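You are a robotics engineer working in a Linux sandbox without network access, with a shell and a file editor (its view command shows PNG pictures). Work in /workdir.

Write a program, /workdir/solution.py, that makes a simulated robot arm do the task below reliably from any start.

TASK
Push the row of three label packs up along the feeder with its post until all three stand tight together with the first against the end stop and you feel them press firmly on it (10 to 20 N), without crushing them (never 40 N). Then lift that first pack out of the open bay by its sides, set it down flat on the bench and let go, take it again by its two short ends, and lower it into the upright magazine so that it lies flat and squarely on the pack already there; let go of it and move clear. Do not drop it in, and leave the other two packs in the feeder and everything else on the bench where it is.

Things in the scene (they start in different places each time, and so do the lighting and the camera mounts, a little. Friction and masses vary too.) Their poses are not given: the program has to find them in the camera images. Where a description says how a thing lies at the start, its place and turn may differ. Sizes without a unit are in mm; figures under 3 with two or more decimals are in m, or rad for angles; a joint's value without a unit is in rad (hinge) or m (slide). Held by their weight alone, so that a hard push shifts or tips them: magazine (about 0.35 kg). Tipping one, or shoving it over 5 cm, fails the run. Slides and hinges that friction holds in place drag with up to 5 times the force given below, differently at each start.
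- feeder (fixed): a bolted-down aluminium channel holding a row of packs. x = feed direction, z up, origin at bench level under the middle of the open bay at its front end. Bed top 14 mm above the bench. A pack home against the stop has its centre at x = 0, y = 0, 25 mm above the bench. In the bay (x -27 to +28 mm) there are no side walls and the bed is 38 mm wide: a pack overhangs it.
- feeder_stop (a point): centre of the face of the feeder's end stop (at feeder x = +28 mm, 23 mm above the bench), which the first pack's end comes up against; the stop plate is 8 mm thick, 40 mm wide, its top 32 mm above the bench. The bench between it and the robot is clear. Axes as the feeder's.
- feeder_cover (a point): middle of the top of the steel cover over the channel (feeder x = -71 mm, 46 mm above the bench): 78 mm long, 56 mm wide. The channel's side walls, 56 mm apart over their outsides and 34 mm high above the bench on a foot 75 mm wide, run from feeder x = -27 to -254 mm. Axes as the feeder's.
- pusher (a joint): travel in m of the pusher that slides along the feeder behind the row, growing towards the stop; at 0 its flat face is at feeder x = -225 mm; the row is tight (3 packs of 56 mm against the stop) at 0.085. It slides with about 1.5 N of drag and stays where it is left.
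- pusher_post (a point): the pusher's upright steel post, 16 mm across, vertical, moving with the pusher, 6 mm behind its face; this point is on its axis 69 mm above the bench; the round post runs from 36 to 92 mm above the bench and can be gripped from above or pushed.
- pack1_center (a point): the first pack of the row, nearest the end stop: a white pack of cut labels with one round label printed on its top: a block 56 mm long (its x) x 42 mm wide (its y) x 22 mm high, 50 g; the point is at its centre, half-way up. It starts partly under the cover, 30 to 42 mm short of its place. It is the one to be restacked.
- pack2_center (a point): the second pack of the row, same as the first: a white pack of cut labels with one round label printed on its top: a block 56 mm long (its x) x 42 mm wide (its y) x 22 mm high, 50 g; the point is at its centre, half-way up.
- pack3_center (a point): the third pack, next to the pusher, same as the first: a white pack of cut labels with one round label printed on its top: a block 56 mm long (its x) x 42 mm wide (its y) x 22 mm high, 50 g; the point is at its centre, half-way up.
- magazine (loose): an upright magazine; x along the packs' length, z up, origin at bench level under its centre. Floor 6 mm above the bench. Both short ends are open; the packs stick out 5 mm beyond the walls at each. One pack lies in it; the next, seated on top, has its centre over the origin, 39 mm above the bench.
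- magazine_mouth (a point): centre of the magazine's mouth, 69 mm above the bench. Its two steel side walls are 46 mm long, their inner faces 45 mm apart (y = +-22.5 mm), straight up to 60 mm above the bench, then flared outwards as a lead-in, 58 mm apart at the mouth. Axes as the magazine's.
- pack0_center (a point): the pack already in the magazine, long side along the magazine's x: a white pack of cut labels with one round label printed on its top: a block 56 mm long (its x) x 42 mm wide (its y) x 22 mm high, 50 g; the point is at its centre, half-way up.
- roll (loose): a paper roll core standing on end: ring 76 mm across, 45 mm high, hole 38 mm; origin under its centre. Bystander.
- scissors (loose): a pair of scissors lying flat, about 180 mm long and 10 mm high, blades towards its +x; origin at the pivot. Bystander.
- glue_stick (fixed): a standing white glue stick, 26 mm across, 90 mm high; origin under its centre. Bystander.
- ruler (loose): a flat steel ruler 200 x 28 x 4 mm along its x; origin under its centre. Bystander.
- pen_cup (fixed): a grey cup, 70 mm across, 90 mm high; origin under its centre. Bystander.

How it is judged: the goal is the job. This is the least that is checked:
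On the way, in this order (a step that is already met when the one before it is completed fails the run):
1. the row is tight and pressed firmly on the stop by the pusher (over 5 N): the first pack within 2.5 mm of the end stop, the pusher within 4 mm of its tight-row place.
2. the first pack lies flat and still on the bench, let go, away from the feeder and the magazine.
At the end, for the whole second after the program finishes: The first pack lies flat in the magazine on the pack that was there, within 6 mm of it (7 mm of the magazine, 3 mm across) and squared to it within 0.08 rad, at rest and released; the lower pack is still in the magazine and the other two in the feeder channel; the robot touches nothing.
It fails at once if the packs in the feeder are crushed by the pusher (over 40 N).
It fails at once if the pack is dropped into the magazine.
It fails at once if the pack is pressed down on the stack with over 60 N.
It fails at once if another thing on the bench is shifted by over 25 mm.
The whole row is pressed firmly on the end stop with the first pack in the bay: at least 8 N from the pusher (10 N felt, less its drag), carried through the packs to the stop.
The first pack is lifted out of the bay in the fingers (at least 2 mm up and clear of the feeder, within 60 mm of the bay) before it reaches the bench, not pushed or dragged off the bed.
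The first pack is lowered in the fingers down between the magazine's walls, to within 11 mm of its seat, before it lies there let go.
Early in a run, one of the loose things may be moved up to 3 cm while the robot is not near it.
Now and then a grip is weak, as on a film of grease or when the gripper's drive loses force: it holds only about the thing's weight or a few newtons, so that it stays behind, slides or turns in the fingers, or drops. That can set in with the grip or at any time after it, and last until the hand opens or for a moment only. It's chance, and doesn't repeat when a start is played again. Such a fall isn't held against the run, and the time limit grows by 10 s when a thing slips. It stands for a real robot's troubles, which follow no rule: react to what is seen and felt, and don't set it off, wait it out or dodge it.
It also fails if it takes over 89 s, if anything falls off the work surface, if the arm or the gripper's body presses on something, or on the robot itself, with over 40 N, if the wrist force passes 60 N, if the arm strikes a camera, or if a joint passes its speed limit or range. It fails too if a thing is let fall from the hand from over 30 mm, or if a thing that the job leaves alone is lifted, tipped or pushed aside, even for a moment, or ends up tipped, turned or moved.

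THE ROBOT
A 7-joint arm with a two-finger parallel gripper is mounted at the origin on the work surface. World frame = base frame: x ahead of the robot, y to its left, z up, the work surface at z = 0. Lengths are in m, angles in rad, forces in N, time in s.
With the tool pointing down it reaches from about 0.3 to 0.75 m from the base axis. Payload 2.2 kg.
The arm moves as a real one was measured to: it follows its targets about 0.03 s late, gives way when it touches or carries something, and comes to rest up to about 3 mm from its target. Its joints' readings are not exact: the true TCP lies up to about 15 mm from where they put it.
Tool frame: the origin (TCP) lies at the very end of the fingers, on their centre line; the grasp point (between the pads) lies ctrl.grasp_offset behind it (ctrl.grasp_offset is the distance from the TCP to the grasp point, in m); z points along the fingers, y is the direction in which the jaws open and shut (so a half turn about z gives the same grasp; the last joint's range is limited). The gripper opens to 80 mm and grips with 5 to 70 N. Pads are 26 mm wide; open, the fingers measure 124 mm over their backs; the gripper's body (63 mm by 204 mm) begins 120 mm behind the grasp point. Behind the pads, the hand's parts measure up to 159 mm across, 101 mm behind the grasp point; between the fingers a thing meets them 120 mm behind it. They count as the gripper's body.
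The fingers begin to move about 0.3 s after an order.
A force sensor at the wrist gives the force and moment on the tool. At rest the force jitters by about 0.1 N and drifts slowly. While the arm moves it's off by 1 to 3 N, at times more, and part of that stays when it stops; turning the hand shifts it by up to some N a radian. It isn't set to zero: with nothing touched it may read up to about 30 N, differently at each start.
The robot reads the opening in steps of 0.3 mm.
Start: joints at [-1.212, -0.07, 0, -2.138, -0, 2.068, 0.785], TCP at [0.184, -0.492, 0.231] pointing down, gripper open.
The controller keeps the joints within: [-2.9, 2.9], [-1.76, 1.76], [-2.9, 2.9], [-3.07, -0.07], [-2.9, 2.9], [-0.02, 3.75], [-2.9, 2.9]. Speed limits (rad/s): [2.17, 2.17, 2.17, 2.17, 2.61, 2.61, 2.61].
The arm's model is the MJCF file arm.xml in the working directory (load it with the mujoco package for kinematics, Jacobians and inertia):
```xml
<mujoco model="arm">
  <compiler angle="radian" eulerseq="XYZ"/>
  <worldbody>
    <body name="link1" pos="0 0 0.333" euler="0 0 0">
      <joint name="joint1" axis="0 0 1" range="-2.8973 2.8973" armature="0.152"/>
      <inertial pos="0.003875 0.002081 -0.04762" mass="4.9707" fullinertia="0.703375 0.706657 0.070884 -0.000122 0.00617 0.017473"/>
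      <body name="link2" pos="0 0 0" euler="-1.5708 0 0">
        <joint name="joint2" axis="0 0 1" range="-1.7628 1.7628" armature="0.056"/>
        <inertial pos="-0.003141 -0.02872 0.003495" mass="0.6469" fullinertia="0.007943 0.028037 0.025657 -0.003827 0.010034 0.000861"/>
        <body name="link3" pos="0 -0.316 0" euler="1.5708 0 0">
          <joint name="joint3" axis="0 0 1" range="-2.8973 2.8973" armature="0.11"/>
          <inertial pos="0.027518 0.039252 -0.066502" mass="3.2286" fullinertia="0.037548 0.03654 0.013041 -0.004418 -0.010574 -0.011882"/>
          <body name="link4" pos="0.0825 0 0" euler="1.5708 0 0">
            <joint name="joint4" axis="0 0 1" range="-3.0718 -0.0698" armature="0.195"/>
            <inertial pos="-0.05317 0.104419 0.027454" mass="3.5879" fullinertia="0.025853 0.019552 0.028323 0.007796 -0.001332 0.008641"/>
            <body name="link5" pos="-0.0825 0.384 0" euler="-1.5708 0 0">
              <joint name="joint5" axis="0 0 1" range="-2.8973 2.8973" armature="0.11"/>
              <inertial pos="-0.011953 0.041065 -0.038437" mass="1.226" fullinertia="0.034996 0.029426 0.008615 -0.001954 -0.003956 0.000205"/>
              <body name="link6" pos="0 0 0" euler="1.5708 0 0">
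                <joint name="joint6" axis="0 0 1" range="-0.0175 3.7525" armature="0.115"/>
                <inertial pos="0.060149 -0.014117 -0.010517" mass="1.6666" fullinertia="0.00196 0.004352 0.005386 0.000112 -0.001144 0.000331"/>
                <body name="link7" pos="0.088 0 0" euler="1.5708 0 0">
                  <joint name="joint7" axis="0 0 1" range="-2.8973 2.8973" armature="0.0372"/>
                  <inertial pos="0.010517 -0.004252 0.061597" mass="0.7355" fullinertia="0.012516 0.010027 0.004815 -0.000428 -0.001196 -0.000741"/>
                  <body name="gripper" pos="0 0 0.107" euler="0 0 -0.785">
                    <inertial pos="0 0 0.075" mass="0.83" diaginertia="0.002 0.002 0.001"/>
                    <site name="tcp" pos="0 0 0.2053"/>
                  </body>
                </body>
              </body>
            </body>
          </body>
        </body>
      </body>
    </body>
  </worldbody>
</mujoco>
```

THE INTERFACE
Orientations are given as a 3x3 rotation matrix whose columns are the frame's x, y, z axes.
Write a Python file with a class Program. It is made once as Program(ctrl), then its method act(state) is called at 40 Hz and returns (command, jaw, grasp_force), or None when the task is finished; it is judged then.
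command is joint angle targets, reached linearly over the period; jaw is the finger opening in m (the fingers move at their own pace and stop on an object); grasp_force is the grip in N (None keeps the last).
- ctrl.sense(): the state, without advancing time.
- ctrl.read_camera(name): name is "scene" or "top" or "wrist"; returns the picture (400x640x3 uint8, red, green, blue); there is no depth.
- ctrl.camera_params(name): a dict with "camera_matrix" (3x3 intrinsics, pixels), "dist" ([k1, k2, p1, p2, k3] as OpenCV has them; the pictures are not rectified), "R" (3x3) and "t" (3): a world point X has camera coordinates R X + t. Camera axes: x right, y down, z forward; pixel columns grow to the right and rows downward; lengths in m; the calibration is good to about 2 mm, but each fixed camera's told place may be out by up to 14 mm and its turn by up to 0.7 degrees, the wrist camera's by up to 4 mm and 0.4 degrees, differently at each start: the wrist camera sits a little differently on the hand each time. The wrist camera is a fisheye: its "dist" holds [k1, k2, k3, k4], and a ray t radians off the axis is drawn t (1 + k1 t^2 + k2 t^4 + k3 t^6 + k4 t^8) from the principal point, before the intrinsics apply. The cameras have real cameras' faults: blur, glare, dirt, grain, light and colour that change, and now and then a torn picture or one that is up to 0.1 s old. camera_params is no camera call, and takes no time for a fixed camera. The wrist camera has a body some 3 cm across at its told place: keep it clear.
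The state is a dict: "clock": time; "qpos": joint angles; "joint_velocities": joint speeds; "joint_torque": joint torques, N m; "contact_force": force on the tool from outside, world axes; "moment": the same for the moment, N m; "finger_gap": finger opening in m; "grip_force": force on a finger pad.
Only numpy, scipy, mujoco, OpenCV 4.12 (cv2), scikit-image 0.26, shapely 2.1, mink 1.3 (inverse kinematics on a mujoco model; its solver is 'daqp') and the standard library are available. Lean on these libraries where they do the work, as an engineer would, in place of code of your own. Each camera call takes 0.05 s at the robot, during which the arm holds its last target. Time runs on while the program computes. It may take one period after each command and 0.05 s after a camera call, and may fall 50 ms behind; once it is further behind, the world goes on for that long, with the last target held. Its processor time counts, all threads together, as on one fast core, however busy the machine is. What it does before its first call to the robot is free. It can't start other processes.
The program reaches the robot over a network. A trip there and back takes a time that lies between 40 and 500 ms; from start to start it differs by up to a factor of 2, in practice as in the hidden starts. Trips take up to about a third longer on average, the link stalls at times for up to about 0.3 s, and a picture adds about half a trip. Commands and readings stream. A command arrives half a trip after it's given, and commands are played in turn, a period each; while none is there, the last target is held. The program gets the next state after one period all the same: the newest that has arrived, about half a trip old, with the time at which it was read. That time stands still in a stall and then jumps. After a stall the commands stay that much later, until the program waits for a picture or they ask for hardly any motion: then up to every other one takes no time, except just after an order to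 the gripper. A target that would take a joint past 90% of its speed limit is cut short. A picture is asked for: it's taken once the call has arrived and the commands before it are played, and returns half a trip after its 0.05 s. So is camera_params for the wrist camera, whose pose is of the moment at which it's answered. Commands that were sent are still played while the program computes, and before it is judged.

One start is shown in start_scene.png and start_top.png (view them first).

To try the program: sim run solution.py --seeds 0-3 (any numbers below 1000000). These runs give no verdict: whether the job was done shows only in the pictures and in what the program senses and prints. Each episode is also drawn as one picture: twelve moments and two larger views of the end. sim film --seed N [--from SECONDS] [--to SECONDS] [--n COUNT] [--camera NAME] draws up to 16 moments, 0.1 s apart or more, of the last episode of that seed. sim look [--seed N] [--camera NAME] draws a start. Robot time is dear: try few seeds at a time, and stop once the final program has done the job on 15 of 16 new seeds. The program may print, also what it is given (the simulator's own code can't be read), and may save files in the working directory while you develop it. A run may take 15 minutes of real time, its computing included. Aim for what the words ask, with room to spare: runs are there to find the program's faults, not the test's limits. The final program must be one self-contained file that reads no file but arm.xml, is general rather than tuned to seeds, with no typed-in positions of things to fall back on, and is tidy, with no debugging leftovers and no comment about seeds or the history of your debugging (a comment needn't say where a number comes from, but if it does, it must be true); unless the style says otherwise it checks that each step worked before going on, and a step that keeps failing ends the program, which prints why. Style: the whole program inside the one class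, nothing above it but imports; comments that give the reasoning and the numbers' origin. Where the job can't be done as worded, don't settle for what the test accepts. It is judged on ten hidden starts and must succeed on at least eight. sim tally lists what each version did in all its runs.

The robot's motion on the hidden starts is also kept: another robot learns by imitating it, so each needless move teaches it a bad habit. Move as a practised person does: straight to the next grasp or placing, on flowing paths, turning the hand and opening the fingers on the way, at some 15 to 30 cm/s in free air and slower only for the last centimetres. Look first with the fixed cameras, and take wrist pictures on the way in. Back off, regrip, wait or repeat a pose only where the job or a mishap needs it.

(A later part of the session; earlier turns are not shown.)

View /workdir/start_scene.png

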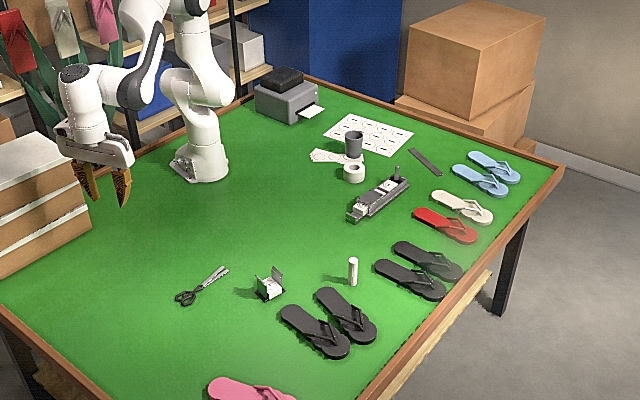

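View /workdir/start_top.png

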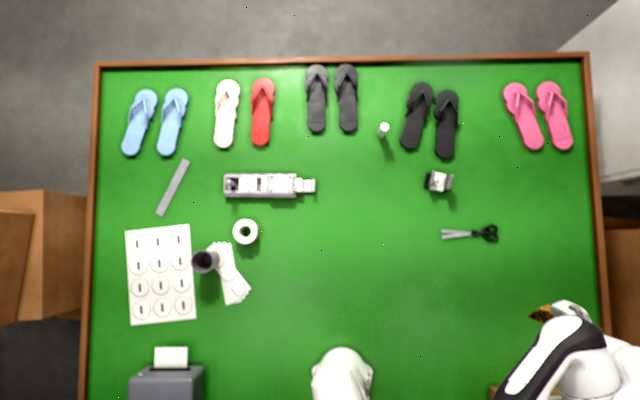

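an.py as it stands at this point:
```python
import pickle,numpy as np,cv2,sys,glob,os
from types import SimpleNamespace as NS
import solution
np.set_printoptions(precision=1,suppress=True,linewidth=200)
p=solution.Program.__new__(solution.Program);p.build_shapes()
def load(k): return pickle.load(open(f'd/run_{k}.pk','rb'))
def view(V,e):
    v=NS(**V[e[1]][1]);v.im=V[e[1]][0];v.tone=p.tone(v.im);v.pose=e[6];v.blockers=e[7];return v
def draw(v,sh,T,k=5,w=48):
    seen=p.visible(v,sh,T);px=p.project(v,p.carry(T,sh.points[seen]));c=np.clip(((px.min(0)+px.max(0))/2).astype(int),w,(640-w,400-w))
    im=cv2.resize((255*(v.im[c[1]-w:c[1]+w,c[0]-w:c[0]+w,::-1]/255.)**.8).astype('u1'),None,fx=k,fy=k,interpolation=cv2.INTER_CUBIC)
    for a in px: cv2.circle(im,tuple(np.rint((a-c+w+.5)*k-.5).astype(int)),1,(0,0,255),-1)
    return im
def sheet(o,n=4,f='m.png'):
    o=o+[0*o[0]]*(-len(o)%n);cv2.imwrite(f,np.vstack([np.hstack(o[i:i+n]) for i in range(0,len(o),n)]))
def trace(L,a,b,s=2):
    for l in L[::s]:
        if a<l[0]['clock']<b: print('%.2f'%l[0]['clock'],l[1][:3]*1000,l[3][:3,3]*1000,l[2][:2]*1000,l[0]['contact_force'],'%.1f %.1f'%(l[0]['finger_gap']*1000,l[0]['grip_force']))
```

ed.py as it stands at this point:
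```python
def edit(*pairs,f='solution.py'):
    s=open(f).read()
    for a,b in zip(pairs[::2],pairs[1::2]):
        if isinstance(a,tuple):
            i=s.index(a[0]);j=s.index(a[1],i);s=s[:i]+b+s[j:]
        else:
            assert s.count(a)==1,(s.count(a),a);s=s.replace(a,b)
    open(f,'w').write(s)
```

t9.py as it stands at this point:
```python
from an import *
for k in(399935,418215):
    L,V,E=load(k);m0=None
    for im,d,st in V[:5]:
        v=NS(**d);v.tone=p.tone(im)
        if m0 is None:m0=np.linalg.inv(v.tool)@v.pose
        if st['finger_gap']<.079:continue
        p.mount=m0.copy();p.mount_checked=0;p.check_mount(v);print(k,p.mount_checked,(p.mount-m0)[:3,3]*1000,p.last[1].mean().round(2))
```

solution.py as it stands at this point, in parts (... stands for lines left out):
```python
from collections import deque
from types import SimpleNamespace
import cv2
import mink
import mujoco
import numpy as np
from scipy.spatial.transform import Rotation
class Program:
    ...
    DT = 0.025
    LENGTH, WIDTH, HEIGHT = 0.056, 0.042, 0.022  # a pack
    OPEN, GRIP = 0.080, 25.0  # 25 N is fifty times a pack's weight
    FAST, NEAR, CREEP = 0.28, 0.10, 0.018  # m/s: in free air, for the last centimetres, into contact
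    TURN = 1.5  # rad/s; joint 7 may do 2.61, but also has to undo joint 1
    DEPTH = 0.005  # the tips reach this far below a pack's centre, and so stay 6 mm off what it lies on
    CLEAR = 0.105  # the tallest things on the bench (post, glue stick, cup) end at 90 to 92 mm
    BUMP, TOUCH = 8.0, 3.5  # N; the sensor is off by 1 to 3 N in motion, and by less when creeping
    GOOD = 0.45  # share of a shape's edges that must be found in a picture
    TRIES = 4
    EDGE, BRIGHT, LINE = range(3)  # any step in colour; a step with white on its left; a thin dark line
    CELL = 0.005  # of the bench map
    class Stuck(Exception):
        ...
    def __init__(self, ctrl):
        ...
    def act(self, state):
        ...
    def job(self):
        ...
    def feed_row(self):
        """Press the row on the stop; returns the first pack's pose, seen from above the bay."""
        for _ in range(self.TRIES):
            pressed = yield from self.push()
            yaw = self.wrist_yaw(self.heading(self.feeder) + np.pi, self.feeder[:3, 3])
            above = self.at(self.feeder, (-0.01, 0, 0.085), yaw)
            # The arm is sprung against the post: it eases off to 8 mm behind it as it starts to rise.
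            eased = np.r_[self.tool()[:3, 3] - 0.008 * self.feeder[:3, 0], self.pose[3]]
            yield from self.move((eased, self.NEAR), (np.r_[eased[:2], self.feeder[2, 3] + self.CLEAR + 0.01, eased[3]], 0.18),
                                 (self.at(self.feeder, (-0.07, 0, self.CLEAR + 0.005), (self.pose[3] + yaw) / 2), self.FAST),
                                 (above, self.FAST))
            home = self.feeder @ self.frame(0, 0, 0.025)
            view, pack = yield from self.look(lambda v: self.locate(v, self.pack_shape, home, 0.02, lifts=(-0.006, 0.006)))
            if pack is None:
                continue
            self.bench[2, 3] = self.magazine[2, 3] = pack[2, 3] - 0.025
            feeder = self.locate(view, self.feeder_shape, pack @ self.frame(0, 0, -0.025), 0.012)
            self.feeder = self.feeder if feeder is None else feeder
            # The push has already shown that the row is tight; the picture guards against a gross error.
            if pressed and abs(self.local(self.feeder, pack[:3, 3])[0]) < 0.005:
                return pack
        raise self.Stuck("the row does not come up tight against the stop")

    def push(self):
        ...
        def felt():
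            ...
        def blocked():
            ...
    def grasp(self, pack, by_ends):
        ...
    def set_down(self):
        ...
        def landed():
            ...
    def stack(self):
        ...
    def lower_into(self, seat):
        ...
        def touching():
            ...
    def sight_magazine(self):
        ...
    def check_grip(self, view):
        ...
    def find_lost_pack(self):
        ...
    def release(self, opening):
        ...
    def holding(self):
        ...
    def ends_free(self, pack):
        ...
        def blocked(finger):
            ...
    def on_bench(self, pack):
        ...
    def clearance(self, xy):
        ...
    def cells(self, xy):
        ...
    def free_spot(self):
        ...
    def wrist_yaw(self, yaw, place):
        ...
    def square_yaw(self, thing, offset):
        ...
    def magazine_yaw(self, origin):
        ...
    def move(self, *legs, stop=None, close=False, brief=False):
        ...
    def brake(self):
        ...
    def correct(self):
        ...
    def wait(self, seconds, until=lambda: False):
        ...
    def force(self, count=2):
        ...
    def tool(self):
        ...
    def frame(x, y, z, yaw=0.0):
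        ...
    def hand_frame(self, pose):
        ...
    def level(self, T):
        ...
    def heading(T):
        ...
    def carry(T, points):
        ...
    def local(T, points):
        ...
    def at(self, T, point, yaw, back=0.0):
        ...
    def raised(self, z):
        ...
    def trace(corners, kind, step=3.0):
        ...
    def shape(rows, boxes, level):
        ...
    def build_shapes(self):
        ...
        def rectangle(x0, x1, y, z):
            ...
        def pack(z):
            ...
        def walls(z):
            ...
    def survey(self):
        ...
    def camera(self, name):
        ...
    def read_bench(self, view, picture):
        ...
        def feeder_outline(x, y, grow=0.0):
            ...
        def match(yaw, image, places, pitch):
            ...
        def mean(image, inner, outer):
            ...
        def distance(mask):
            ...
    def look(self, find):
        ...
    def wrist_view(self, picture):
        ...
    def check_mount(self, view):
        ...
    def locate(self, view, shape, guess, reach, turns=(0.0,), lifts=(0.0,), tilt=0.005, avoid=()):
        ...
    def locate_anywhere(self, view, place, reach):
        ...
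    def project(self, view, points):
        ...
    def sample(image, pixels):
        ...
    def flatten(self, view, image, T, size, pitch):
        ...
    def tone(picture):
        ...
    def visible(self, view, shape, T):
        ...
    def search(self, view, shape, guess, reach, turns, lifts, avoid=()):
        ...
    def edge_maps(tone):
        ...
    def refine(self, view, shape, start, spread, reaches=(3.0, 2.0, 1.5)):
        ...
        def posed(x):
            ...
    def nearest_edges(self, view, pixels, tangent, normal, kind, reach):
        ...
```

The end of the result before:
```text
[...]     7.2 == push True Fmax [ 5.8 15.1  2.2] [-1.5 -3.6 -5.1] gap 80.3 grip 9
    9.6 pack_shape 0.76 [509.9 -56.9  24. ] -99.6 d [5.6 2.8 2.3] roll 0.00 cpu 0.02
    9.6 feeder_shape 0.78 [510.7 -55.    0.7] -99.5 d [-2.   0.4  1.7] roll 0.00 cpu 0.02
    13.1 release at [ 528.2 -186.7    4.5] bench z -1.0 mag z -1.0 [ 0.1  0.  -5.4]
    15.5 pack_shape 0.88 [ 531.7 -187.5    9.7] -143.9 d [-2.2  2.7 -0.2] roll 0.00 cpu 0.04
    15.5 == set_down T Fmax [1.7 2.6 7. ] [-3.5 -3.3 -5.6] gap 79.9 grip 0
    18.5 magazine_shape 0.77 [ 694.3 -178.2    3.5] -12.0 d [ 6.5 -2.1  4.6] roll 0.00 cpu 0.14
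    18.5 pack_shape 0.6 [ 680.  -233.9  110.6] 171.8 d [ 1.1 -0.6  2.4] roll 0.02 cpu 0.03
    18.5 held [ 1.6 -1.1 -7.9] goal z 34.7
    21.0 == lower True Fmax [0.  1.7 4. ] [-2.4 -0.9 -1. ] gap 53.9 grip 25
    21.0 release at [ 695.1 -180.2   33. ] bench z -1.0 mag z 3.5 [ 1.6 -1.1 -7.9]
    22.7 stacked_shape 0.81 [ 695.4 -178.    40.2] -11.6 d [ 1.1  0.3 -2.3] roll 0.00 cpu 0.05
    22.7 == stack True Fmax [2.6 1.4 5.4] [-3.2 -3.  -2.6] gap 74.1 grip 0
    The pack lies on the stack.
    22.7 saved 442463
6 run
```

```bash
cd /workdir; python - <<'E'
from an import *
L,V,E=load(435228);trace(L,11.2,13.8,2)
for f in sorted(glob.glob('d/run_*')):
    L,V,E=pickle.load(open(f,'rb'));g=np.array([(l[0]['clock'],l[0]['grip_force'],l[0]['finger_gap']) for l in L if l[4]==0 and l[5]!='grasp'])
    w=g[g[:,1]<20];print(f,len(w),w[[0,-1]]*(1,1,1000) if len(w) else '')
E
cat > fault.txt <<'E'

_Logged = Program
class Program(_Logged):
    def act(s, st):
        r=super().act(st)
        if r is None: return r
        f=FAULTS.get(int(s.key)); z=s.pose[2]-s.bench[2,3]
        if not hasattr(s,'t0'): s.t0=None
        if s.t0 is None and s.holding():
            d=np.linalg.norm(s.pose[:2]-s.feeder[:2,3]); dm=np.linalg.norm(s.pose[:2]-s.magazine[:2,3])
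            if (f=='bay' and s.tag=='set_down' or f=='carry1' and s.tag=='set_down' and z>.022 or f=='carry2' and s.tag=='stack' and z>.02
                or f=='inside' and s.tag=='lower' and z<.088 or f=='mouth' and s.tag=='lower'):
                s.t0=st['clock']; s.say('FAULT',f)
        if s.t0 is not None and st['clock']-s.t0<.2: return r[0],s.span+.004,r[2]
        return r
    def grasp(s,pack,e):
        if FAULTS.get(int(s.key))=='bay' and s.t0 is None:
            pack=pack.copy(); pack[2,3]+=.022; s.t0=-1
        return super().grasp(pack,e)
    def lower_into(s,seat):
        f=FAULTS.get(int(s.key))
        if f in('aim+','aim-'): seat=seat@s.frame(0,.0035 if f=='aim+' else -.0035,0)
        return super().lower_into(seat)
    def stack(s):
        f=FAULTS.get(int(s.key))
        if f in('aim+','aim-'): s.magazine=s.magazine@s.frame(.012,.03 if f=='aim+' else -.03,0,.3)
        return super().stack()
E
python - <<'E'
from ed import edit
edit("[0]) < 0.005:","[0]) < 0.01:")
E
(cat solution.py wrap.txt fault.txt; echo "FAULTS={415859:'bay',439195:'carry1',397019:'carry2',435228:'inside',420409:'aim+',442463:'aim-'}") > devf.py;  sim run devf.py --seeds 5-10 | grep -v "drawn\|printed\|mount\|feeder_sh\|== push"
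```

```text
11.25 [516.5  44.2  22.8] [516.7  44.   22.3] [0.4 1.2] [7.2 8.7 5.9] 42.2 0.0
11.30 [516.5  44.2  22.9] [516.6  44.   22.3] [0.4 1.2] [6.3 8.4 6.4] 40.0 25.0
11.35 [516.5  44.2  23.3] [516.6  44.   22.3] [0.4 1.2] [6.2 8.5 6.5] 40.0 25.0
11.40 [516.5  44.2  24.3] [516.6  44.   22.3] [0.4 1.2] [6.2 8.6 6.4] 40.0 25.0
11.45 [516.5  44.2  26. ] [516.6  44.   22.3] [0.4 1.2] [6.1 8.6 6.4] 40.0 25.0
11.50 [516.5  44.2  28.5] [516.7  44.   22.3] [0.4 1.2] [6.6 8.5 4.6] 40.0 25.0
11.55 [516.5  44.2  32. ] [516.7  44.   22.4] [0.4 1.2] [6.6 8.5 2.8] 40.0 25.0
11.60 [516.5  44.2  36.2] [516.8  44.   23.1] [0.4 1.2] [6.9 9.  1.8] 40.0 25.0
11.65 [516.2  43.9  41.1] [516.9  44.   25. ] [0.4 1.2] [7.  9.  0.7] 40.0 25.0
11.70 [515.4  42.9  46. ] [517.   44.1  28.5] [0.4 1.2] [6.4 8.7 1.3] 40.0 25.0
11.75 [513.6  40.9  50.6] [517.2  44.1  33.7] [0.4 1.2] [7.1 9.6 3.3] 40.0 25.0
11.80 [510.7  37.5  54.5] [517.6  44.2  40.2] [0.4 1.2] [7.  8.5 5.3] 39.3 25.0
11.85 [506.5  32.6  57.3] [517.3  43.9  47.1] [0.3 1. ] [7.9 9.7 6.1] 38.7 25.0
11.90 [500.9  26.1  59.2] [515.9  42.2  53. ] [0.3 0.8] [7.8 9.6 6.9] 38.7 25.0
11.95 [494.1  18.2  60.1] [512.6  38.3  57. ] [0.2 0.6] [ 9.4 10.3  6.4] 38.7 25.0
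12.00 [486.2   9.1  60.2] [507.5  32.2  59.1] [0.2 0.5] [ 9.3 11.1  6.1] 38.7 25.0
12.05 [477.6  -0.9  59.8] [500.5  23.9  59.6] [0.1 0.4] [10.   8.7  4.1] 38.7 25.0
12.10 [468.6 -11.4  59.1] [492.5  14.2  59.4] [0.1 0.3] [ 9.5 10.6  4.6] 38.7 25.0
12.15 [459.7 -21.7  58.2] [484.    3.7  59. ] [0.1 0.3] [ 6.7 10.2  5.5] 38.7 25.0
12.20 [451.4 -31.4  57. ] [475.   -7.2  58.4] [0.1 0.2] [7.3 7.6 5.5] 38.7 25.0
12.25 [443.9 -40.1  55.2] [465.4 -18.2  57.6] [0.1 0.2] [7.9 6.  6. ] 38.7 25.0
12.30 [437.5 -47.5  52.9] [455.9 -28.7  56.6] [0.  0.1] [7.5 6.9 6.1] 38.7 25.0
12.35 [432.5 -53.3  49.7] [447.1 -38.3  55.5] [0.  0.1] [7.9 7.5 6.4] 38.7 25.0
12.40 [428.8 -57.6  45.8] [439.6 -46.7  53.9] [0.  0.1] [8.4 3.8 5.6] 38.7 25.0
12.45 [426.4 -60.4  41.3] [433.4 -53.4  51.6] [0.  0.1] [8.4 4.  6.9] 38.7 25.0
12.50 [425.  -62.   36.4] [428.7 -58.3  48.4] [0.  0.1] [8.3 4.6 5.7] 38.7 25.0
12.55 [424.5 -62.6  31.4] [425.3 -61.5  44.5] [0.  0.1] [7.7 5.1 4.8] 38.7 25.0
12.60 [424.3 -62.8  26.8] [423.2 -63.2  40.1] [0.  0.1] [7.5 4.4 5.2] 38.7 25.0
12.65 [424.3 -62.8  22.9] [422.2 -63.6  35.1] [0.  0.1] [7.2 5.  5.6] 38.7 25.0
12.70 [424.3 -62.8  19.6] [422.2 -63.3  29.6] [0.2 0.1] [8.4 5.6 5.2] 38.7 25.0
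12.75 [424.3 -62.8  17.1] [422.5 -62.9  24.3] [0.5 0.1] [8.5 5.8 4.9] 38.7 25.0
12.80 [424.3 -62.8  15.3] [422.7 -62.6  19.7] [0.8 0.1] [8.7 5.4 4.9] 38.7 25.0
12.85 [424.3 -62.8  14. ] [423.  -62.7  16.4] [1.  0.1] [8.5 4.9 4.5] 38.7 25.0
12.90 [424.3 -62.8  12.9] [423.5 -62.7  14.4] [1.2 0.1] [8.3 5.3 5.6] 38.7 25.0
12.95 [424.3 -62.8  12. ] [424.2 -62.9  13.7] [1.2 0.1] [7.4 5.5 7.8] 38.7 25.0
13.00 [424.3 -62.8  11.1] [424.6 -62.9  13.8] [1.2 0.1] [8.  5.6 7.5] 38.7 25.0
13.05 [424.3 -62.8  10.2] [424.8 -62.9  13.8] [1.1 0.1] [7.8 4.9 8.3] 38.7 25.0
13.10 [424.3 -62.8   9.3] [424.8 -63.   13.3] [1.1 0.2] [7.3 4.9 9.8] 38.7 25.0
13.15 [424.3 -62.8  10.3] [424.8 -63.1  12.8] [1.  0.2] [ 5.3  5.9 16.5] 38.7 25.0
13.20 [424.3 -62.8  12.1] [424.8 -63.2  12.8] [1.  0.2] [ 5.3  6.  16.2] 38.7 25.0
13.25 [424.3 -62.8  13.1] [424.8 -63.2  12.8] [1.  0.2] [ 5.   5.9 16.1] 38.7 25.0
13.30 [424.3 -62.8  13.1] [425.  -63.2  12.9] [1.  0.2] [ 6.2  6.1 12.7] 38.7 25.0
13.35 [424.3 -62.8  13.1] [425.3 -63.2  13.1] [1.  0.2] [7.1 5.9 9.6] 38.7 25.0
13.40 [424.3 -62.8  13.1] [425.4 -63.2  13.2] [1.  0.2] [7.1 5.5 9.6] 38.7 25.0
13.45 [424.3 -62.8  13.1] [425.4 -63.2  13.2] [1.  0.2] [7.2 5.5 9.6] 38.7 25.0
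13.50 [424.3 -62.8  13.1] [425.4 -63.2  13.2] [1.  0.2] [7.1 5.7 9.5] 38.7 25.0
13.55 [424.3 -62.8  13.1] [425.4 -63.2  13.2] [1.  0.2] [8.  5.7 6.9] 41.0 4.7
13.60 [424.3 -62.8  13.1] [425.4 -63.2  13.2] [1.  0.2] [8.3 5.5 5.7] 44.9 0.0
13.65 [424.3 -62.8  13.2] [425.4 -63.2  13.2] [1.  0.2] [8.4 5.6 5.7] 49.7 0.0
13.70 [424.3 -62.8  13.7] [425.4 -63.2  13.2] [1.  0.2] [8.4 5.5 5.9] 54.6 0.0
13.75 [424.3 -62.8  15. ] [425.4 -63.2  13.2] [1.  0.2] [8.5 5.6 5.7] 59.5 0.0
d/run_397019.pk 0 
d/run_399935.pk 0 
d/run_404124.pk 0 
d/run_415859.pk 1 [[11.3 15.1 40.6]
 [11.3 15.1 40.6]]
d/run_418215.pk 116 [[18.3 12.3 54.6]
 [21.4  8.4 55.2]]
d/run_420409.pk 0 
d/run_431365.pk 0 
d/run_435228.pk 2 [[11.8 13.8 40. ]
 [17.  17.1 54.3]]
d/run_439195.pk 0 
d/run_442463.pk 1 [[16.9 18.6 54.3]
 [16.9 18.6 54.3]]
seed 5: ran (33.26 s, 0.61 s of it while the program computed)
  peaks (forces smoothed over 0.04 s; joint_speed as a share of its limit): {'wrist_N': 18.52, 'joint_speed': 0.65}
    9.8 pack_shape 0.86 [477.9 147.3  20.8] -96.1 d [ 2.7  7.8 -0.7] roll 0.00 cpu 0.02
    11.3 == grasp False Fmax [0.6 1.1 1. ] [-0.5 -0.6 -1.1] gap 35.8 grip 0
    The pack is not where it should be; looking for it.
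    11.3 release at [478.  147.   37.4] bench z -4.2 mag z -4.2 None
    13.3 pack_shape 0.91 [478.7 147.3  19.2] 84.0 d [ 0.6  0.3 -1.6] roll -0.04 cpu 0.26
    15.1 == grasp True Fmax [1.  0.9 6.4] [-5.9 -0.9 -1.1] gap 40.6 grip 16
    17.1 release at [517.4  16.1   1. ] bench z -4.2 mag z -4.2 [-0.3  0.  -5.9]
    19.5 pack_shape 0.92 [515.7  19.6   6.8] 42.7 d [ 1.4  3.7 -0.1] roll 0.00 cpu 0.03
    19.5 == set_down T Fmax [2.3 5.4 3.8] [-2.8 -1.6 -6.4] gap 79.9 grip 0
    20.8 == grasp True Fmax [0.8 0.6 2. ] [-1.1 -0.8 -0.7] gap 53.9 grip 25
    21.5 == stack False Fmax [3.5 3.1 2.2] [-0.4 -1.3 -1.7] gap 6.2 grip 0
    The pack is not where it should be; looking for it.
    21.5 release at [530.3 -10.2  71.8] bench z -4.2 mag z -4.2 None
    23.5 pack_shape 0.9 [518.2  15.6   4.2] 40.4 d [-12.1  25.8 -16.6] roll -0.00 cpu 0.29
    24.5 pack_shape 0.9 [518.3  14.5   4.9] 40.6 d [  0.1  -1.  -15.8] roll -0.01 cpu 0.07
    26.2 == grasp True Fmax [1.3 1.2 4.6] [-2.  -1.6 -0.6] gap 53.9 grip 25
    28.0 magazine_shape 0.62 [ 627.6 -244.    -3.4] 2.0 d [16.8  0.4  0.9] roll 0.00 cpu 0.08
    28.0 pack_shape 0.82 [ 608.6 -182.7  105.8] 0.0 d [-2.6  0.5  2.4] roll 0.05 cpu 0.02
    28.0 held [-0.2  2.6 -7.8] goal z 27.8
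    30.3 == lower True Fmax [0.4 2.1 3.2] [-2.1 -1.  -0.9] gap 53.9 grip 25
    30.3 release at [ 630.3 -244.2   29.6] bench z -4.2 mag z -3.4 [-0.2  2.6 -7.8]
    31.9 stacked_shape 0.78 [ 629.  -243.8   36.5] 2.2 d [1.5 0.2 0.8] roll 0.00 cpu 0.03
    31.9 == stack True Fmax [2.9 1.7 2.6] [-2.4 -2.1 -5.3] gap 74.1 grip 0
    The pack lies on the stack.
    31.9 saved 415859
seed 6: ran (31.67 s, 1.33 s of it while the program computed)
  peaks (forces smoothed over 0.04 s; joint_speed as a share of its limit): {'wrist_N': 16.58, 'joint_speed': 0.65}
    9.5 pack_shape 0.81 [ 567.4 -102.1   28.4] -93.0 d [5.8 2.1 0.4] roll 0.00 cpu 0.02
    11.0 == grasp True Fmax [0.6 1.5 1.6] [-0.9 -0.4 -0.8] gap 40.0 grip 25
    11.1 FAULT carry1
    12.1 == set_down None Fmax [2.  2.6 2.1] [-2.1 -1.3 -4.6] gap 12.0 grip 0
    The pack is not where it should be; looking for it.
    12.1 release at [ 573.3 -215.8   55.2] bench z 3.4 mag z 3.4 None
    14.1 pack_shape 0.26 cpu 0.29
    14.5 pack_shape 0.3 cpu 0.40
    15.0 pack_shape 0.25 cpu 0.22
    16.2 pack_shape 0.63 [570.4 -98.   15.9] 83.6 d [ -2.8 117.8 -12.5] roll -0.15 cpu 0.75
    18.0 pack_shape 0.7 [572.6 -98.6  45.8] 86.6 d [ 2.2 -0.6 17.4] roll -0.20 cpu 0.06
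    19.5 == grasp True Fmax [ 1.5 -0.5  2.3] [-0.7 -2.1  0.2] gap 39.3 grip 25
    20.9 release at [ 574.3 -236.6   23.5] bench z 3.4 mag z 3.4 [-0.   0.  -5.6]
    23.3 pack_shape 0.87 [ 572.7 -242.3   14.5] 47.0 d [ -5.2  -2.7 -14.6] roll 0.00 cpu 0.03
    23.3 == set_down T Fmax [ 3.4  4.2 15.1] [-8.5 -1.7 -1.9] gap 79.9 grip 0
    24.7 == grasp True Fmax [1.  0.8 1.6] [-0.8 -0.7 -0.9] gap 53.9 grip 26
    26.2 magazine_shape 0.85 [ 450.8 -124.6    6.7] 6.3 d [ -1.8 -10.5   3.3] roll 0.00 cpu 0.07
    26.2 pack_shape 0.71 [ 457.7 -172.5  114.8] 8.2 d [-0.8  0.5  1.4] roll -0.02 cpu 0.02
    26.2 held [ 1.2 -0.9 -7.3] goal z 38.4
    28.6 == lower True Fmax [1.  1.2 1.1] [-0.6 -1.2 -0.8] gap 53.9 grip 25
    28.6 release at [ 451.9 -125.7   36.5] bench z 3.4 mag z 6.7 [ 1.2 -0.9 -7.3]
    30.3 stacked_shape 0.87 [ 451.8 -124.2   44.4] 6.9 d [ 1.   0.2 -1.2] roll 0.00 cpu 0.04
    30.3 == stack True Fmax [ 2.   2.4 12.2] [-6.8 -1.9 -2.3] gap 74.1 grip 0
    The pack lies on the stack.
    30.3 saved 439195
seed 7: ran (30.59 s, 0.45 s of it while the program computed)
  peaks (forces smoothed over 0.04 s; joint_speed as a share of its limit): {'wrist_N': 16.89, 'joint_speed': 0.64}
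    10.2 pack_shape 0.72 [585.6 141.8  24.6] -97.3 d [0.1 1.6 2.7] roll 0.00 cpu 0.02
    11.7 == grasp True Fmax [0.8 1.  2.1] [-1.6 -0.5 -1.2] gap 40.0 grip 25
    13.4 release at [587.5   2.1  16.2] bench z -0.4 mag z -0.4 [-0.1  0.  -5.3]
    16.1 pack_shape 0.87 [590.4   3.7  12.2] -145.4 d [-3.4  0.3 -9.3] roll 0.00 cpu 0.02
    16.1 == set_down T Fmax [ 5.   4.4 18.3] [-5.5 -0.5 -3.5] gap 79.9 grip 0
    17.5 == grasp True Fmax [0.6 0.8 2. ] [-0.5 -0.4 -0.8] gap 53.6 grip 25
    17.8 FAULT carry2
    18.2 == stack False Fmax [2.2 1.8 2.3] [-0.8 -1.6 -2.4] gap 16.9 grip 0
    The pack is not where it should be; looking for it.
    18.2 release at [595.7 -32.7  80.3] bench z -0.4 mag z -0.4 None
    20.2 pack_shape 0.89 [591.7   4.9  11.3] 33.5 d [ -4.   37.6 -13.3] roll 0.01 cpu 0.25
    21.3 pack_shape 0.89 [591.6   4.7  10.7] 33.5 d [ -0.2  -0.2 -13.9] roll 0.01 cpu 0.07
    23.0 == grasp True Fmax [0.7 0.3 1.9] [-1.2 -2.  -1.2] gap 53.9 grip 25
    25.1 magazine_shape 0.8 [ 608.  -324.9    2.4] -12.5 d [ 3.6 -2.2  2.7] roll 0.00 cpu 0.10
    25.1 pack_shape 0.71 [ 621.3 -263.5  111. ] -14.4 d [ 0.3 -0.2  1.9] roll 0.05 cpu 0.02
    25.1 held [ 0.7 -0.4 -8.3] goal z 33.0
    27.5 == lower True Fmax [0.7 1.8 1.1] [-0.8 -0.6 -0.7] gap 53.6 grip 25
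    27.5 release at [ 607.8 -324.2   33.5] bench z -0.4 mag z 2.4 [ 0.7 -0.4 -8.3]
    29.2 stacked_shape 0.69 [ 609.1 -324.6   41.5] -12.6 d [1.1 0.5 0.1] roll 0.00 cpu 0.03
    29.2 == stack True Fmax [2.3 1.8 6.6] [-2.  -4.  -3.3] gap 74.1 grip 0
    The pack lies on the stack.
    29.2 saved 397019
seed 8: ran (35.95 s, 0.68 s of it while the program computed)
  peaks (forces smoothed over 0.04 s; joint_speed as a share of its limit): {'wrist_N': 17.34, 'joint_speed': 0.66}
    9.8 pack_shape 0.82 [516.5  44.1  27.1] -81.8 d [ 3.5  2.  -1.1] roll 0.00 cpu 0.02
    11.3 == grasp True Fmax [1.2 1.2 1.6] [-0.4 -0.6 -0.9] gap 40.0 grip 22
    11.9 == set_down None Fmax [1.5 1.  1. ] [-1.6 -0.9 -1.8] gap 13.6 grip 0
    The pack is not where it should be; looking for it.
    11.9 release at [516.1  42.   52.2] bench z 2.1 mag z 2.1 None
    14.0 pack_shape 0.79 [517.   44.4  26.7] 98.4 d [ 0.9  2.4 -0.4] roll 0.01 cpu 0.25
    14.9 pack_shape 0.81 [517.4  44.1  25.7] 98.2 d [ 0.4 -0.4 -1.4] roll -0.02 cpu 0.07
    16.5 == grasp True Fmax [1.1 1.2 2.6] [-2.7 -1.1 -1.1] gap 40.0 grip 23
    18.7 release at [424.5 -62.8   5.8] bench z 2.1 mag z 2.1 [ 0.   0.  -5.6]
    21.1 pack_shape 0.88 [425.  -61.2  13. ] 60.6 d [1.6 0.4 1.6] roll 0.00 cpu 0.03
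    21.1 == set_down T Fmax [4.1 2.3 6. ] [-3.2 -9.5 -5.2] gap 79.9 grip 0
    22.4 == grasp True Fmax [0.3 0.9 1.2] [-1.2 -0.9 -1.1] gap 54.3 grip 15
    23.9 magazine_shape 0.82 [ 572.9 -171.3    3. ] 19.4 d [ 7.3 -3.2  0.9] roll 0.00 cpu 0.08
    23.9 pack_shape 0.72 [ 542.3 -114.7  111.6] 22.4 d [0.2 0.7 0.6] roll 0.04 cpu 0.02
    23.9 held [-0.2 -0.3 -6.6] goal z 35.4
    24.8 FAULT inside
    25.5 == lower False Fmax [0.3 1.7 0.9] [-1.8 -1.4 -1.4] gap 46.8 grip 0
    25.5 == stack False Fmax [0.3 2.7 1.5] [-4.7 -1.1 -3.8] gap 46.8 grip 0
    The pack is not where it should be; looking for it.
    25.5 release at [ 572.7 -171.4   64.6] bench z 2.1 mag z 3.0 None
    27.5 pack_shape 0.83 [ 567.4 -173.8   42.8] 20.5 d [-5.3 -2.5 15.7] roll -0.02 cpu 0.20
    29.2 == grasp True Fmax [0.8 1.  1.7] [-1.1 -1.1 -1. ] gap 53.3 grip 25
    30.6 magazine_shape 0.8 [ 572.9 -171.1    2.5] 18.6 d [ 0.1  0.1 -0.5] roll 0.00 cpu 0.09
    30.6 pack_shape 0.73 [ 552.6 -113.3  111.9] 18.9 d [ 0.3  0.6 -0.7] roll 0.03 cpu 0.02
    30.6 held [-0.4 -0.4 -5.7] goal z 35.8
    32.9 == lower True Fmax [1.5 1.  1. ] [-0.6 -2.5 -0.7] gap 53.3 grip 25
    32.9 release at [ 572.8 -171.6   36.9] bench z 2.1 mag z 2.5 [-0.4 -0.4 -5.7]
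    34.6 stacked_shape 0.88 [ 573.9 -170.9   43.3] 19.0 d [ 1.  -0.1  1.8] roll 0.00 cpu 0.04
    34.6 == stack True Fmax [1.  1.8 6.9] [-2.5 -3.  -3. ] gap 74.1 grip 0
    The pack lies on the stack.
    34.6 saved 435228
seed 9: ran (31.32 s, 0.39 s of it while the program computed)
  peaks (forces smoothed over 0.04 s; joint_speed as a share of its limit): {'wrist_N': 18.28, 'joint_speed': 0.65}
    9.9 pack_shape 0.83 [621.5 -36.8  25.5] -81.8 d [-0.4 -2.3 -0.7] roll 0.00 cpu 0.03
    11.4 == grasp True Fmax [1.1 1.  1.5] [-3.8 -1.1 -1.4] gap 40.0 grip 25
    13.5 release at [504.3 -81.8   5.3] bench z 0.5 mag z 0.5 [ 0.1  0.  -5.8]
    16.0 pack_shape 0.89 [504.5 -85.5  11.4] -134.5 d [2.6 2.6 0.4] roll 0.00 cpu 0.03
    16.0 == set_down T Fmax [ 6.3  3.7 10.3] [-0.8 -0.8 -5.4] gap 79.9 grip 0
    17.4 == grasp True Fmax [1.  1.  1.2] [-0.4 -0.7 -1. ] gap 53.9 grip 26
    18.9 magazine_shape 0.85 [ 636.6 -202.4   -1. ] -10.0 d [-22.  -37.2  -1.5] roll 0.00 cpu 0.11
    18.9 pack_shape 0.43 cpu 0.02
    18.9 == stack False Fmax [1.8 1.3 2.6] [-3.2 -3.6 -3.6] gap 53.9 grip 25
    21.2 release at [504.3 -81.8   6. ] bench z 0.5 mag z -1.0 [-0.3  0.  -5.3]
    22.7 pack_shape 0.84 [504.6 -81.3  11.1] -179.9 d [-0.3 -0.3 -0.2] roll 0.00 cpu 0.04
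    22.7 == set_down T Fmax [2.  1.7 7.8] [-3.9 -1.2 -1.1] gap 79.9 grip 0
    24.1 == grasp True Fmax [0.5 0.4 0.9] [-1.3 -1.  -1.1] gap 53.9 grip 26
    25.7 magazine_shape 0.8 [ 636.6 -202.4   -0.4] -10.1 d [-20.4 -25.    0.6] roll 0.00 cpu 0.08
    25.7 pack_shape 0.58 [ 645.8 -114.2  104.3] -173.1 d [ 0.6 -0.7 -3.8] roll -0.01 cpu 0.02
    25.7 held [-0.7  0.6 -1.4] goal z 37.3
    28.3 == lower True Fmax [0.9 1.3 3.5] [-2.2 -2.  -1.6] gap 53.3 grip 25
    28.3 release at [ 637.8 -199.8   38.5] bench z 0.5 mag z -0.4 [-0.7  0.6 -1.4]
    30.0 stacked_shape 0.67 [ 638.3 -200.4   40.1] -9.8 d [1.4 2.2 1.5] roll 0.00 cpu 0.03
    30.0 == stack True Fmax [1.7 1.9 7.1] [-2.2 -1.8 -3.5] gap 74.1 grip 0
    The pack lies on the stack.
    30.0 saved 420409
seed 10: ran (61.38 s, 0.78 s of it while the program computed)
  peaks (forces smoothed over 0.04 s; joint_speed as a share of its limit): {'wrist_N': 18.63, 'joint_speed': 0.67}
    9.5 pack_shape 0.77 [509.9 -56.9  23.9] -99.6 d [5.9 2.8 2.3] roll 0.00 cpu 0.02
    11.0 == grasp True Fmax [1.1 1.1 1.3] [-1.2 -1.3 -0.5] gap 40.0 grip 24
    13.0 release at [ 528.2 -186.5    4.4] bench z -1.1 mag z -1.1 [ 0.1  0.  -5.4]
    15.5 pack_shape 0.85 [ 531.8 -187.3    9.5] -143.9 d [-2.3  2.8 -0.4] roll 0.00 cpu 0.03
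    15.5 == set_down T Fmax [1.6 2.4 6.9] [-3.4 -3.3 -5.6] gap 79.9 grip 0
    16.8 == grasp True Fmax [1.2 0.3 1.7] [-0.2 -1.2 -0.5] gap 54.3 grip 19
    18.6 magazine_shape 0.79 [ 694.8 -178.6    0.8] -11.7 d [ 3.3 27.5  1.9] roll 0.00 cpu 0.08
    18.6 pack_shape 0.59 [ 705.8 -264.7  110.8] -171.2 d [ 1.2 -1.   3. ] roll 0.02 cpu 0.02
    18.6 held [ 2.  -1.2 -8.6] goal z 31.3
    20.2 CATCH [ 695.3 -184.2   64. ]
    20.4 CATCH [ 695.4 -184.    63.2]
    20.5 CATCH [ 695.4 -184.    63.2]
    20.7 CATCH [ 695.4 -184.    63.2]
    20.8 CATCH [ 695.4 -184.    63.2]
    21.0 CATCH [ 695.4 -184.    63.2]
    The pack keeps catching on the magazine; taking it out again.
    21.1 == lower False Fmax [0.2 1.7 9.8] [-2.4 -1.6 -1.1] gap 53.9 grip 25
    21.1 == stack False Fmax [2.2 1.4 9.3] [-3.  -2.8 -2.4] gap 53.9 grip 25
    23.9 release at [ 578.2 -306.7    4. ] bench z -1.1 mag z 0.8 [ 2.  -1.2 -8.6]
    25.4 pack_shape 0.82 [ 578.6 -305.    11.6] 168.5 d [-1.2  0.3 -1.1] roll 0.00 cpu 0.03
    25.4 == set_down T Fmax [3.4 0.3 6.9] [ -2.8  -3.1 -11.9] gap 79.9 grip 0
    26.7 == grasp True Fmax [0.8 1.3 1.4] [-0.4 -0.8 -0.7] gap 54.3 grip 17
    28.2 magazine_shape 0.77 [ 694.5 -179.5    1.3] -11.1 d [-3.  31.4  0.5] roll 0.00 cpu 0.08
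    28.2 pack_shape 0.62 [ 706.1 -271.6  110.3] -175.8 d [ 1.   0.9 -0. ] roll 0.03 cpu 0.02
    28.2 held [-0.2 -1.1 -6.2] goal z 34.1
    29.9 CATCH [ 695.2 -182.9   65.7]
    30.1 CATCH [ 695.2 -182.7   65. ]
    30.2 CATCH [ 695.2 -182.7   65. ]
    30.4 CATCH [ 695.2 -182.7   65. ]
    30.5 CATCH [ 695.2 -182.7   65. ]
    30.7 CATCH [ 695.2 -182.7   65. ]
    The pack keeps catching on the magazine; taking it out again.
    30.8 == lower False Fmax [0.6 1.2 8.8] [-2.4 -1.7 -1.3] gap 53.9 grip 25
    30.8 == stack False Fmax [1.4 2.3 8.2] [-1.9 -1.1 -2.8] gap 53.9 grip 25
    33.8 release at [ 578.4 -307.     5.7] bench z -1.1 mag z 1.3 [-0.2 -1.1 -6.2]
    35.4 pack_shape 0.88 [ 577.9 -306.8   11.2] 168.9 d [-0.6 -0.3 -0.7] roll 0.00 cpu 0.05
    35.4 == set_down T Fmax [ 3.4  1.7 10.4] [ -2.3  -5.  -11.1] gap 79.9 grip 0
    36.7 == grasp True Fmax [1.2 1.2 0.1] [-0.3 -0.3 -2. ] gap 54.3 grip 18
    38.3 magazine_shape 0.79 [ 694.5 -179.9    1.2] -10.6 d [-2.7 31.8 -0.1] roll 0.00 cpu 0.15
    38.3 pack_shape 0.63 [ 706.6 -271.9  111.6] -175.0 d [1.  0.6 0.9] roll 0.02 cpu 0.03
    38.3 held [-0.1 -1.1 -6.5] goal z 33.7
    40.0 CATCH [ 695.1 -183.5   65.5]
    40.2 CATCH [ 695.2 -183.2   64.7]
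    40.3 CATCH [ 695.2 -183.2   64.7]
    40.5 CATCH [ 695.2 -183.2   64.7]
    40.6 CATCH [ 695.2 -183.2   64.7]
    40.8 CATCH [ 695.2 -183.2   64.7]
    The pack keeps catching on the magazine; taking it out again.
    40.9 == lower False Fmax [0.2 1.1 9. ] [-2.1 -1.5 -0.9] gap 53.9 grip 25
    40.9 == stack False Fmax [2.3 2.  8.2] [-1.8 -1.2 -3. ] gap 53.9 grip 25
    43.7 release at [ 578.3 -306.7    5.4] bench z -1.1 mag z 1.2 [-0.1 -1.1 -6.5]
    45.2 pack_shape 0.89 [ 578.2 -306.8   11.2] 169.6 d [-0.9  0.1 -0.7] roll 0.00 cpu 0.05
    45.2 == set_down T Fmax [4.3 0.1 6.6] [ -2.   -2.9 -11. ] gap 79.9 grip 0
    46.5 == grasp True Fmax [0.3 1.  1.9] [-1.2 -0.6 -0.6] gap 54.3 grip 18
    48.1 magazine_shape 0.74 [ 694.3 -180.4    2.1] -10.2 d [-2.8 31.7  0.9] roll 0.00 cpu 0.10
    48.1 pack_shape 0.55 [ 707.1 -271.6  112. ] -174.5 d [ 1.1 -0.   1.4] roll 0.01 cpu 0.02
    48.1 held [ 0.4 -1.2 -6.9] goal z 34.1
    49.9 CATCH [ 695.2 -184.2   63.7]
    50.0 CATCH [ 695.3 -183.9   62.9]
    50.1 CATCH [ 695.3 -183.9   62.9]
    50.3 CATCH [ 695.3 -183.9   62.9]
    50.5 CATCH [ 695.3 -183.9   62.9]
    50.6 CATCH [ 695.3 -183.9   62.9]
    The pack keeps catching on the magazine; taking it out again.
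    50.8 == lower False Fmax [ 0.7  2.1 11. ] [-2.5 -1.9 -1. ] gap 53.6 grip 25
    50.8 == stack False Fmax [ 3.2  2.6 10.6] [-2.1 -1.6 -2.7] gap 53.6 grip 25
    53.7 release at [ 578.2 -307.2    4.9] bench z -1.1 mag z 2.1 [ 0.4 -1.2 -6.9]
    55.1 pack_shape 0.87 [ 578.6 -306.3   11.4] 169.4 d [-1.4 -0.6 -0.5] roll 0.00 cpu 0.04
    55.1 == set_down T Fmax [3.8 0.1 6.4] [ -3.   -4.1 -13. ] gap 79.9 grip 0
    56.5 == grasp True Fmax [0.2 0.5 0.7] [-1.3 -1.3 -1.5] gap 54.3 grip 18
    57.1 == stack False Fmax [1.7 1.  2.1] [-0.9 -0.9 -2.6] gap 4.9 grip 0
    The pack is not where it should be; looking for it.
    57.1 release at [ 609.3 -297.9   75.2] bench z -1.1 mag z 2.1 None
    59.2 pack_shape 0.88 [ 587.  -306.8    8.7] -9.7 d [-22.3  -8.9 -15.2] roll -0.02 cpu 0.44
    60.0 saved 442463
6 run
```

```bash
cd /workdir; cat > t9.py <<'E'
from an import *
for f in sorted(glob.glob('d/run_*')):
    L,V,E=pickle.load(open(f,'rb'));m0=None;o=[]
    for im,d,st in V[:7]:
        v=NS(**d);v.tone=p.tone(im)
        if m0 is None:m0=np.linalg.inv(v.tool)@v.pose
        if st['finger_gap']<.079:continue
        p.mount=m0.copy();p.mount_checked=0;p.check_mount(v);o+=[p.mount_checked,(p.mount-m0)[:3,3]*1000]
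    print(f,*o)
E
python t9.py; python - <<'E'
from an import *
o=[]
def crop(im,cx,cy,w=80,k=3):return cv2.resize((255*(im[cy-w:cy+w,cx-w:cx+w,::-1]/255.)**.8).astype('u1'),None,fx=k,fy=k,interpolation=cv2.INTER_CUBIC)
L,V,E=load(439195)
o+=[crop(V[2][0],290,100),crop(V[5][0],290,100),crop(V[6][0],335,200)]
L,V,E=load(420409);o+=[crop(V[0][0],340,240),crop(V[3][0],340,200)]
for e in E[1:]:
    if 'tilt' in e[4]:o.append(draw(view(V,e),p.pack_shape,e[5] if e[5] is not None else e[2]))
L,V,E=load(442463)
o+=[draw(view(V,e),p.pack_shape,e[5]) for e in E[1:] if 'tilt' in e[4]][:1]
sheet(o)
E
```

View /workdir/m.png

```text
d/run_397019.pk True [ 1.9  1.  -1. ] True [ 1.5  0.9 -0.9] True [ 0.4  1.1 -1.1] True [ 0.8  1.1 -1.7] True [ 0.3  1.2 -1. ]
d/run_399935.pk True [ 1.3  3.  -0.6] True [ 2.   2.9 -1.1] True [ 1.2  2.9 -0.2]
d/run_404124.pk True [-1.5  1.1 -1.6] True [-1.  -0.4 -0.4] True [-0.9  0.  -3.1]
d/run_415859.pk True [-4.   1.4  0.3] True [-2.9 -1.  -2.1] True [-3.1 -1.  -2. ] True [-3.7 -0.8 -1.5] True [-3.6 -0.8 -1.7] True [-3.4 -0.9 -1.8]
d/run_418215.pk True [ 2.7 -0.2 -1.4] True [ 3.8 -0.5 -1.2] True [ 2.7 -0.5 -0.7]
d/run_420409.pk True [ 3.6 -1.2  0. ] True [ 1.1 -1.6 -0.6] True [-0.4 -1.5  0.1] True [-0.6 -0.9  0.3]
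d/run_431365.pk True [ 0.   0.1 -1.1] True [ 1.7 -0.  -0.2] True [-0.1  0.5 -0.6]
d/run_435228.pk True [ 1.9  1.  -1.7] True [ 1.1  1.5 -0.6] True [ 0.8  1.4 -0.3] True [ 1.1  1.5 -0.7] True [ 1.4  1.2 -1.1] True [ 2.5  1.2 -1.4]
d/run_439195.pk True [-0.3 -1.2  0.1] True [-1.2 -1.  -0.1] True [ 0.6 -1.1  0.1] True [ 0.7 -1.   0.5] True [ 0.7 -1.   0.6] True [ 0.8 -1.  -0.1] True [ 1.4 -1.   0.4]
d/run_442463.pk True [ 1.5  2.7 -1. ] True [ 3.4  3.2 -2.8] True [ 3.5  3.  -1.1] True [ 3.2  3.2 -2.5] True [ 3.2  3.2 -2.5]
```

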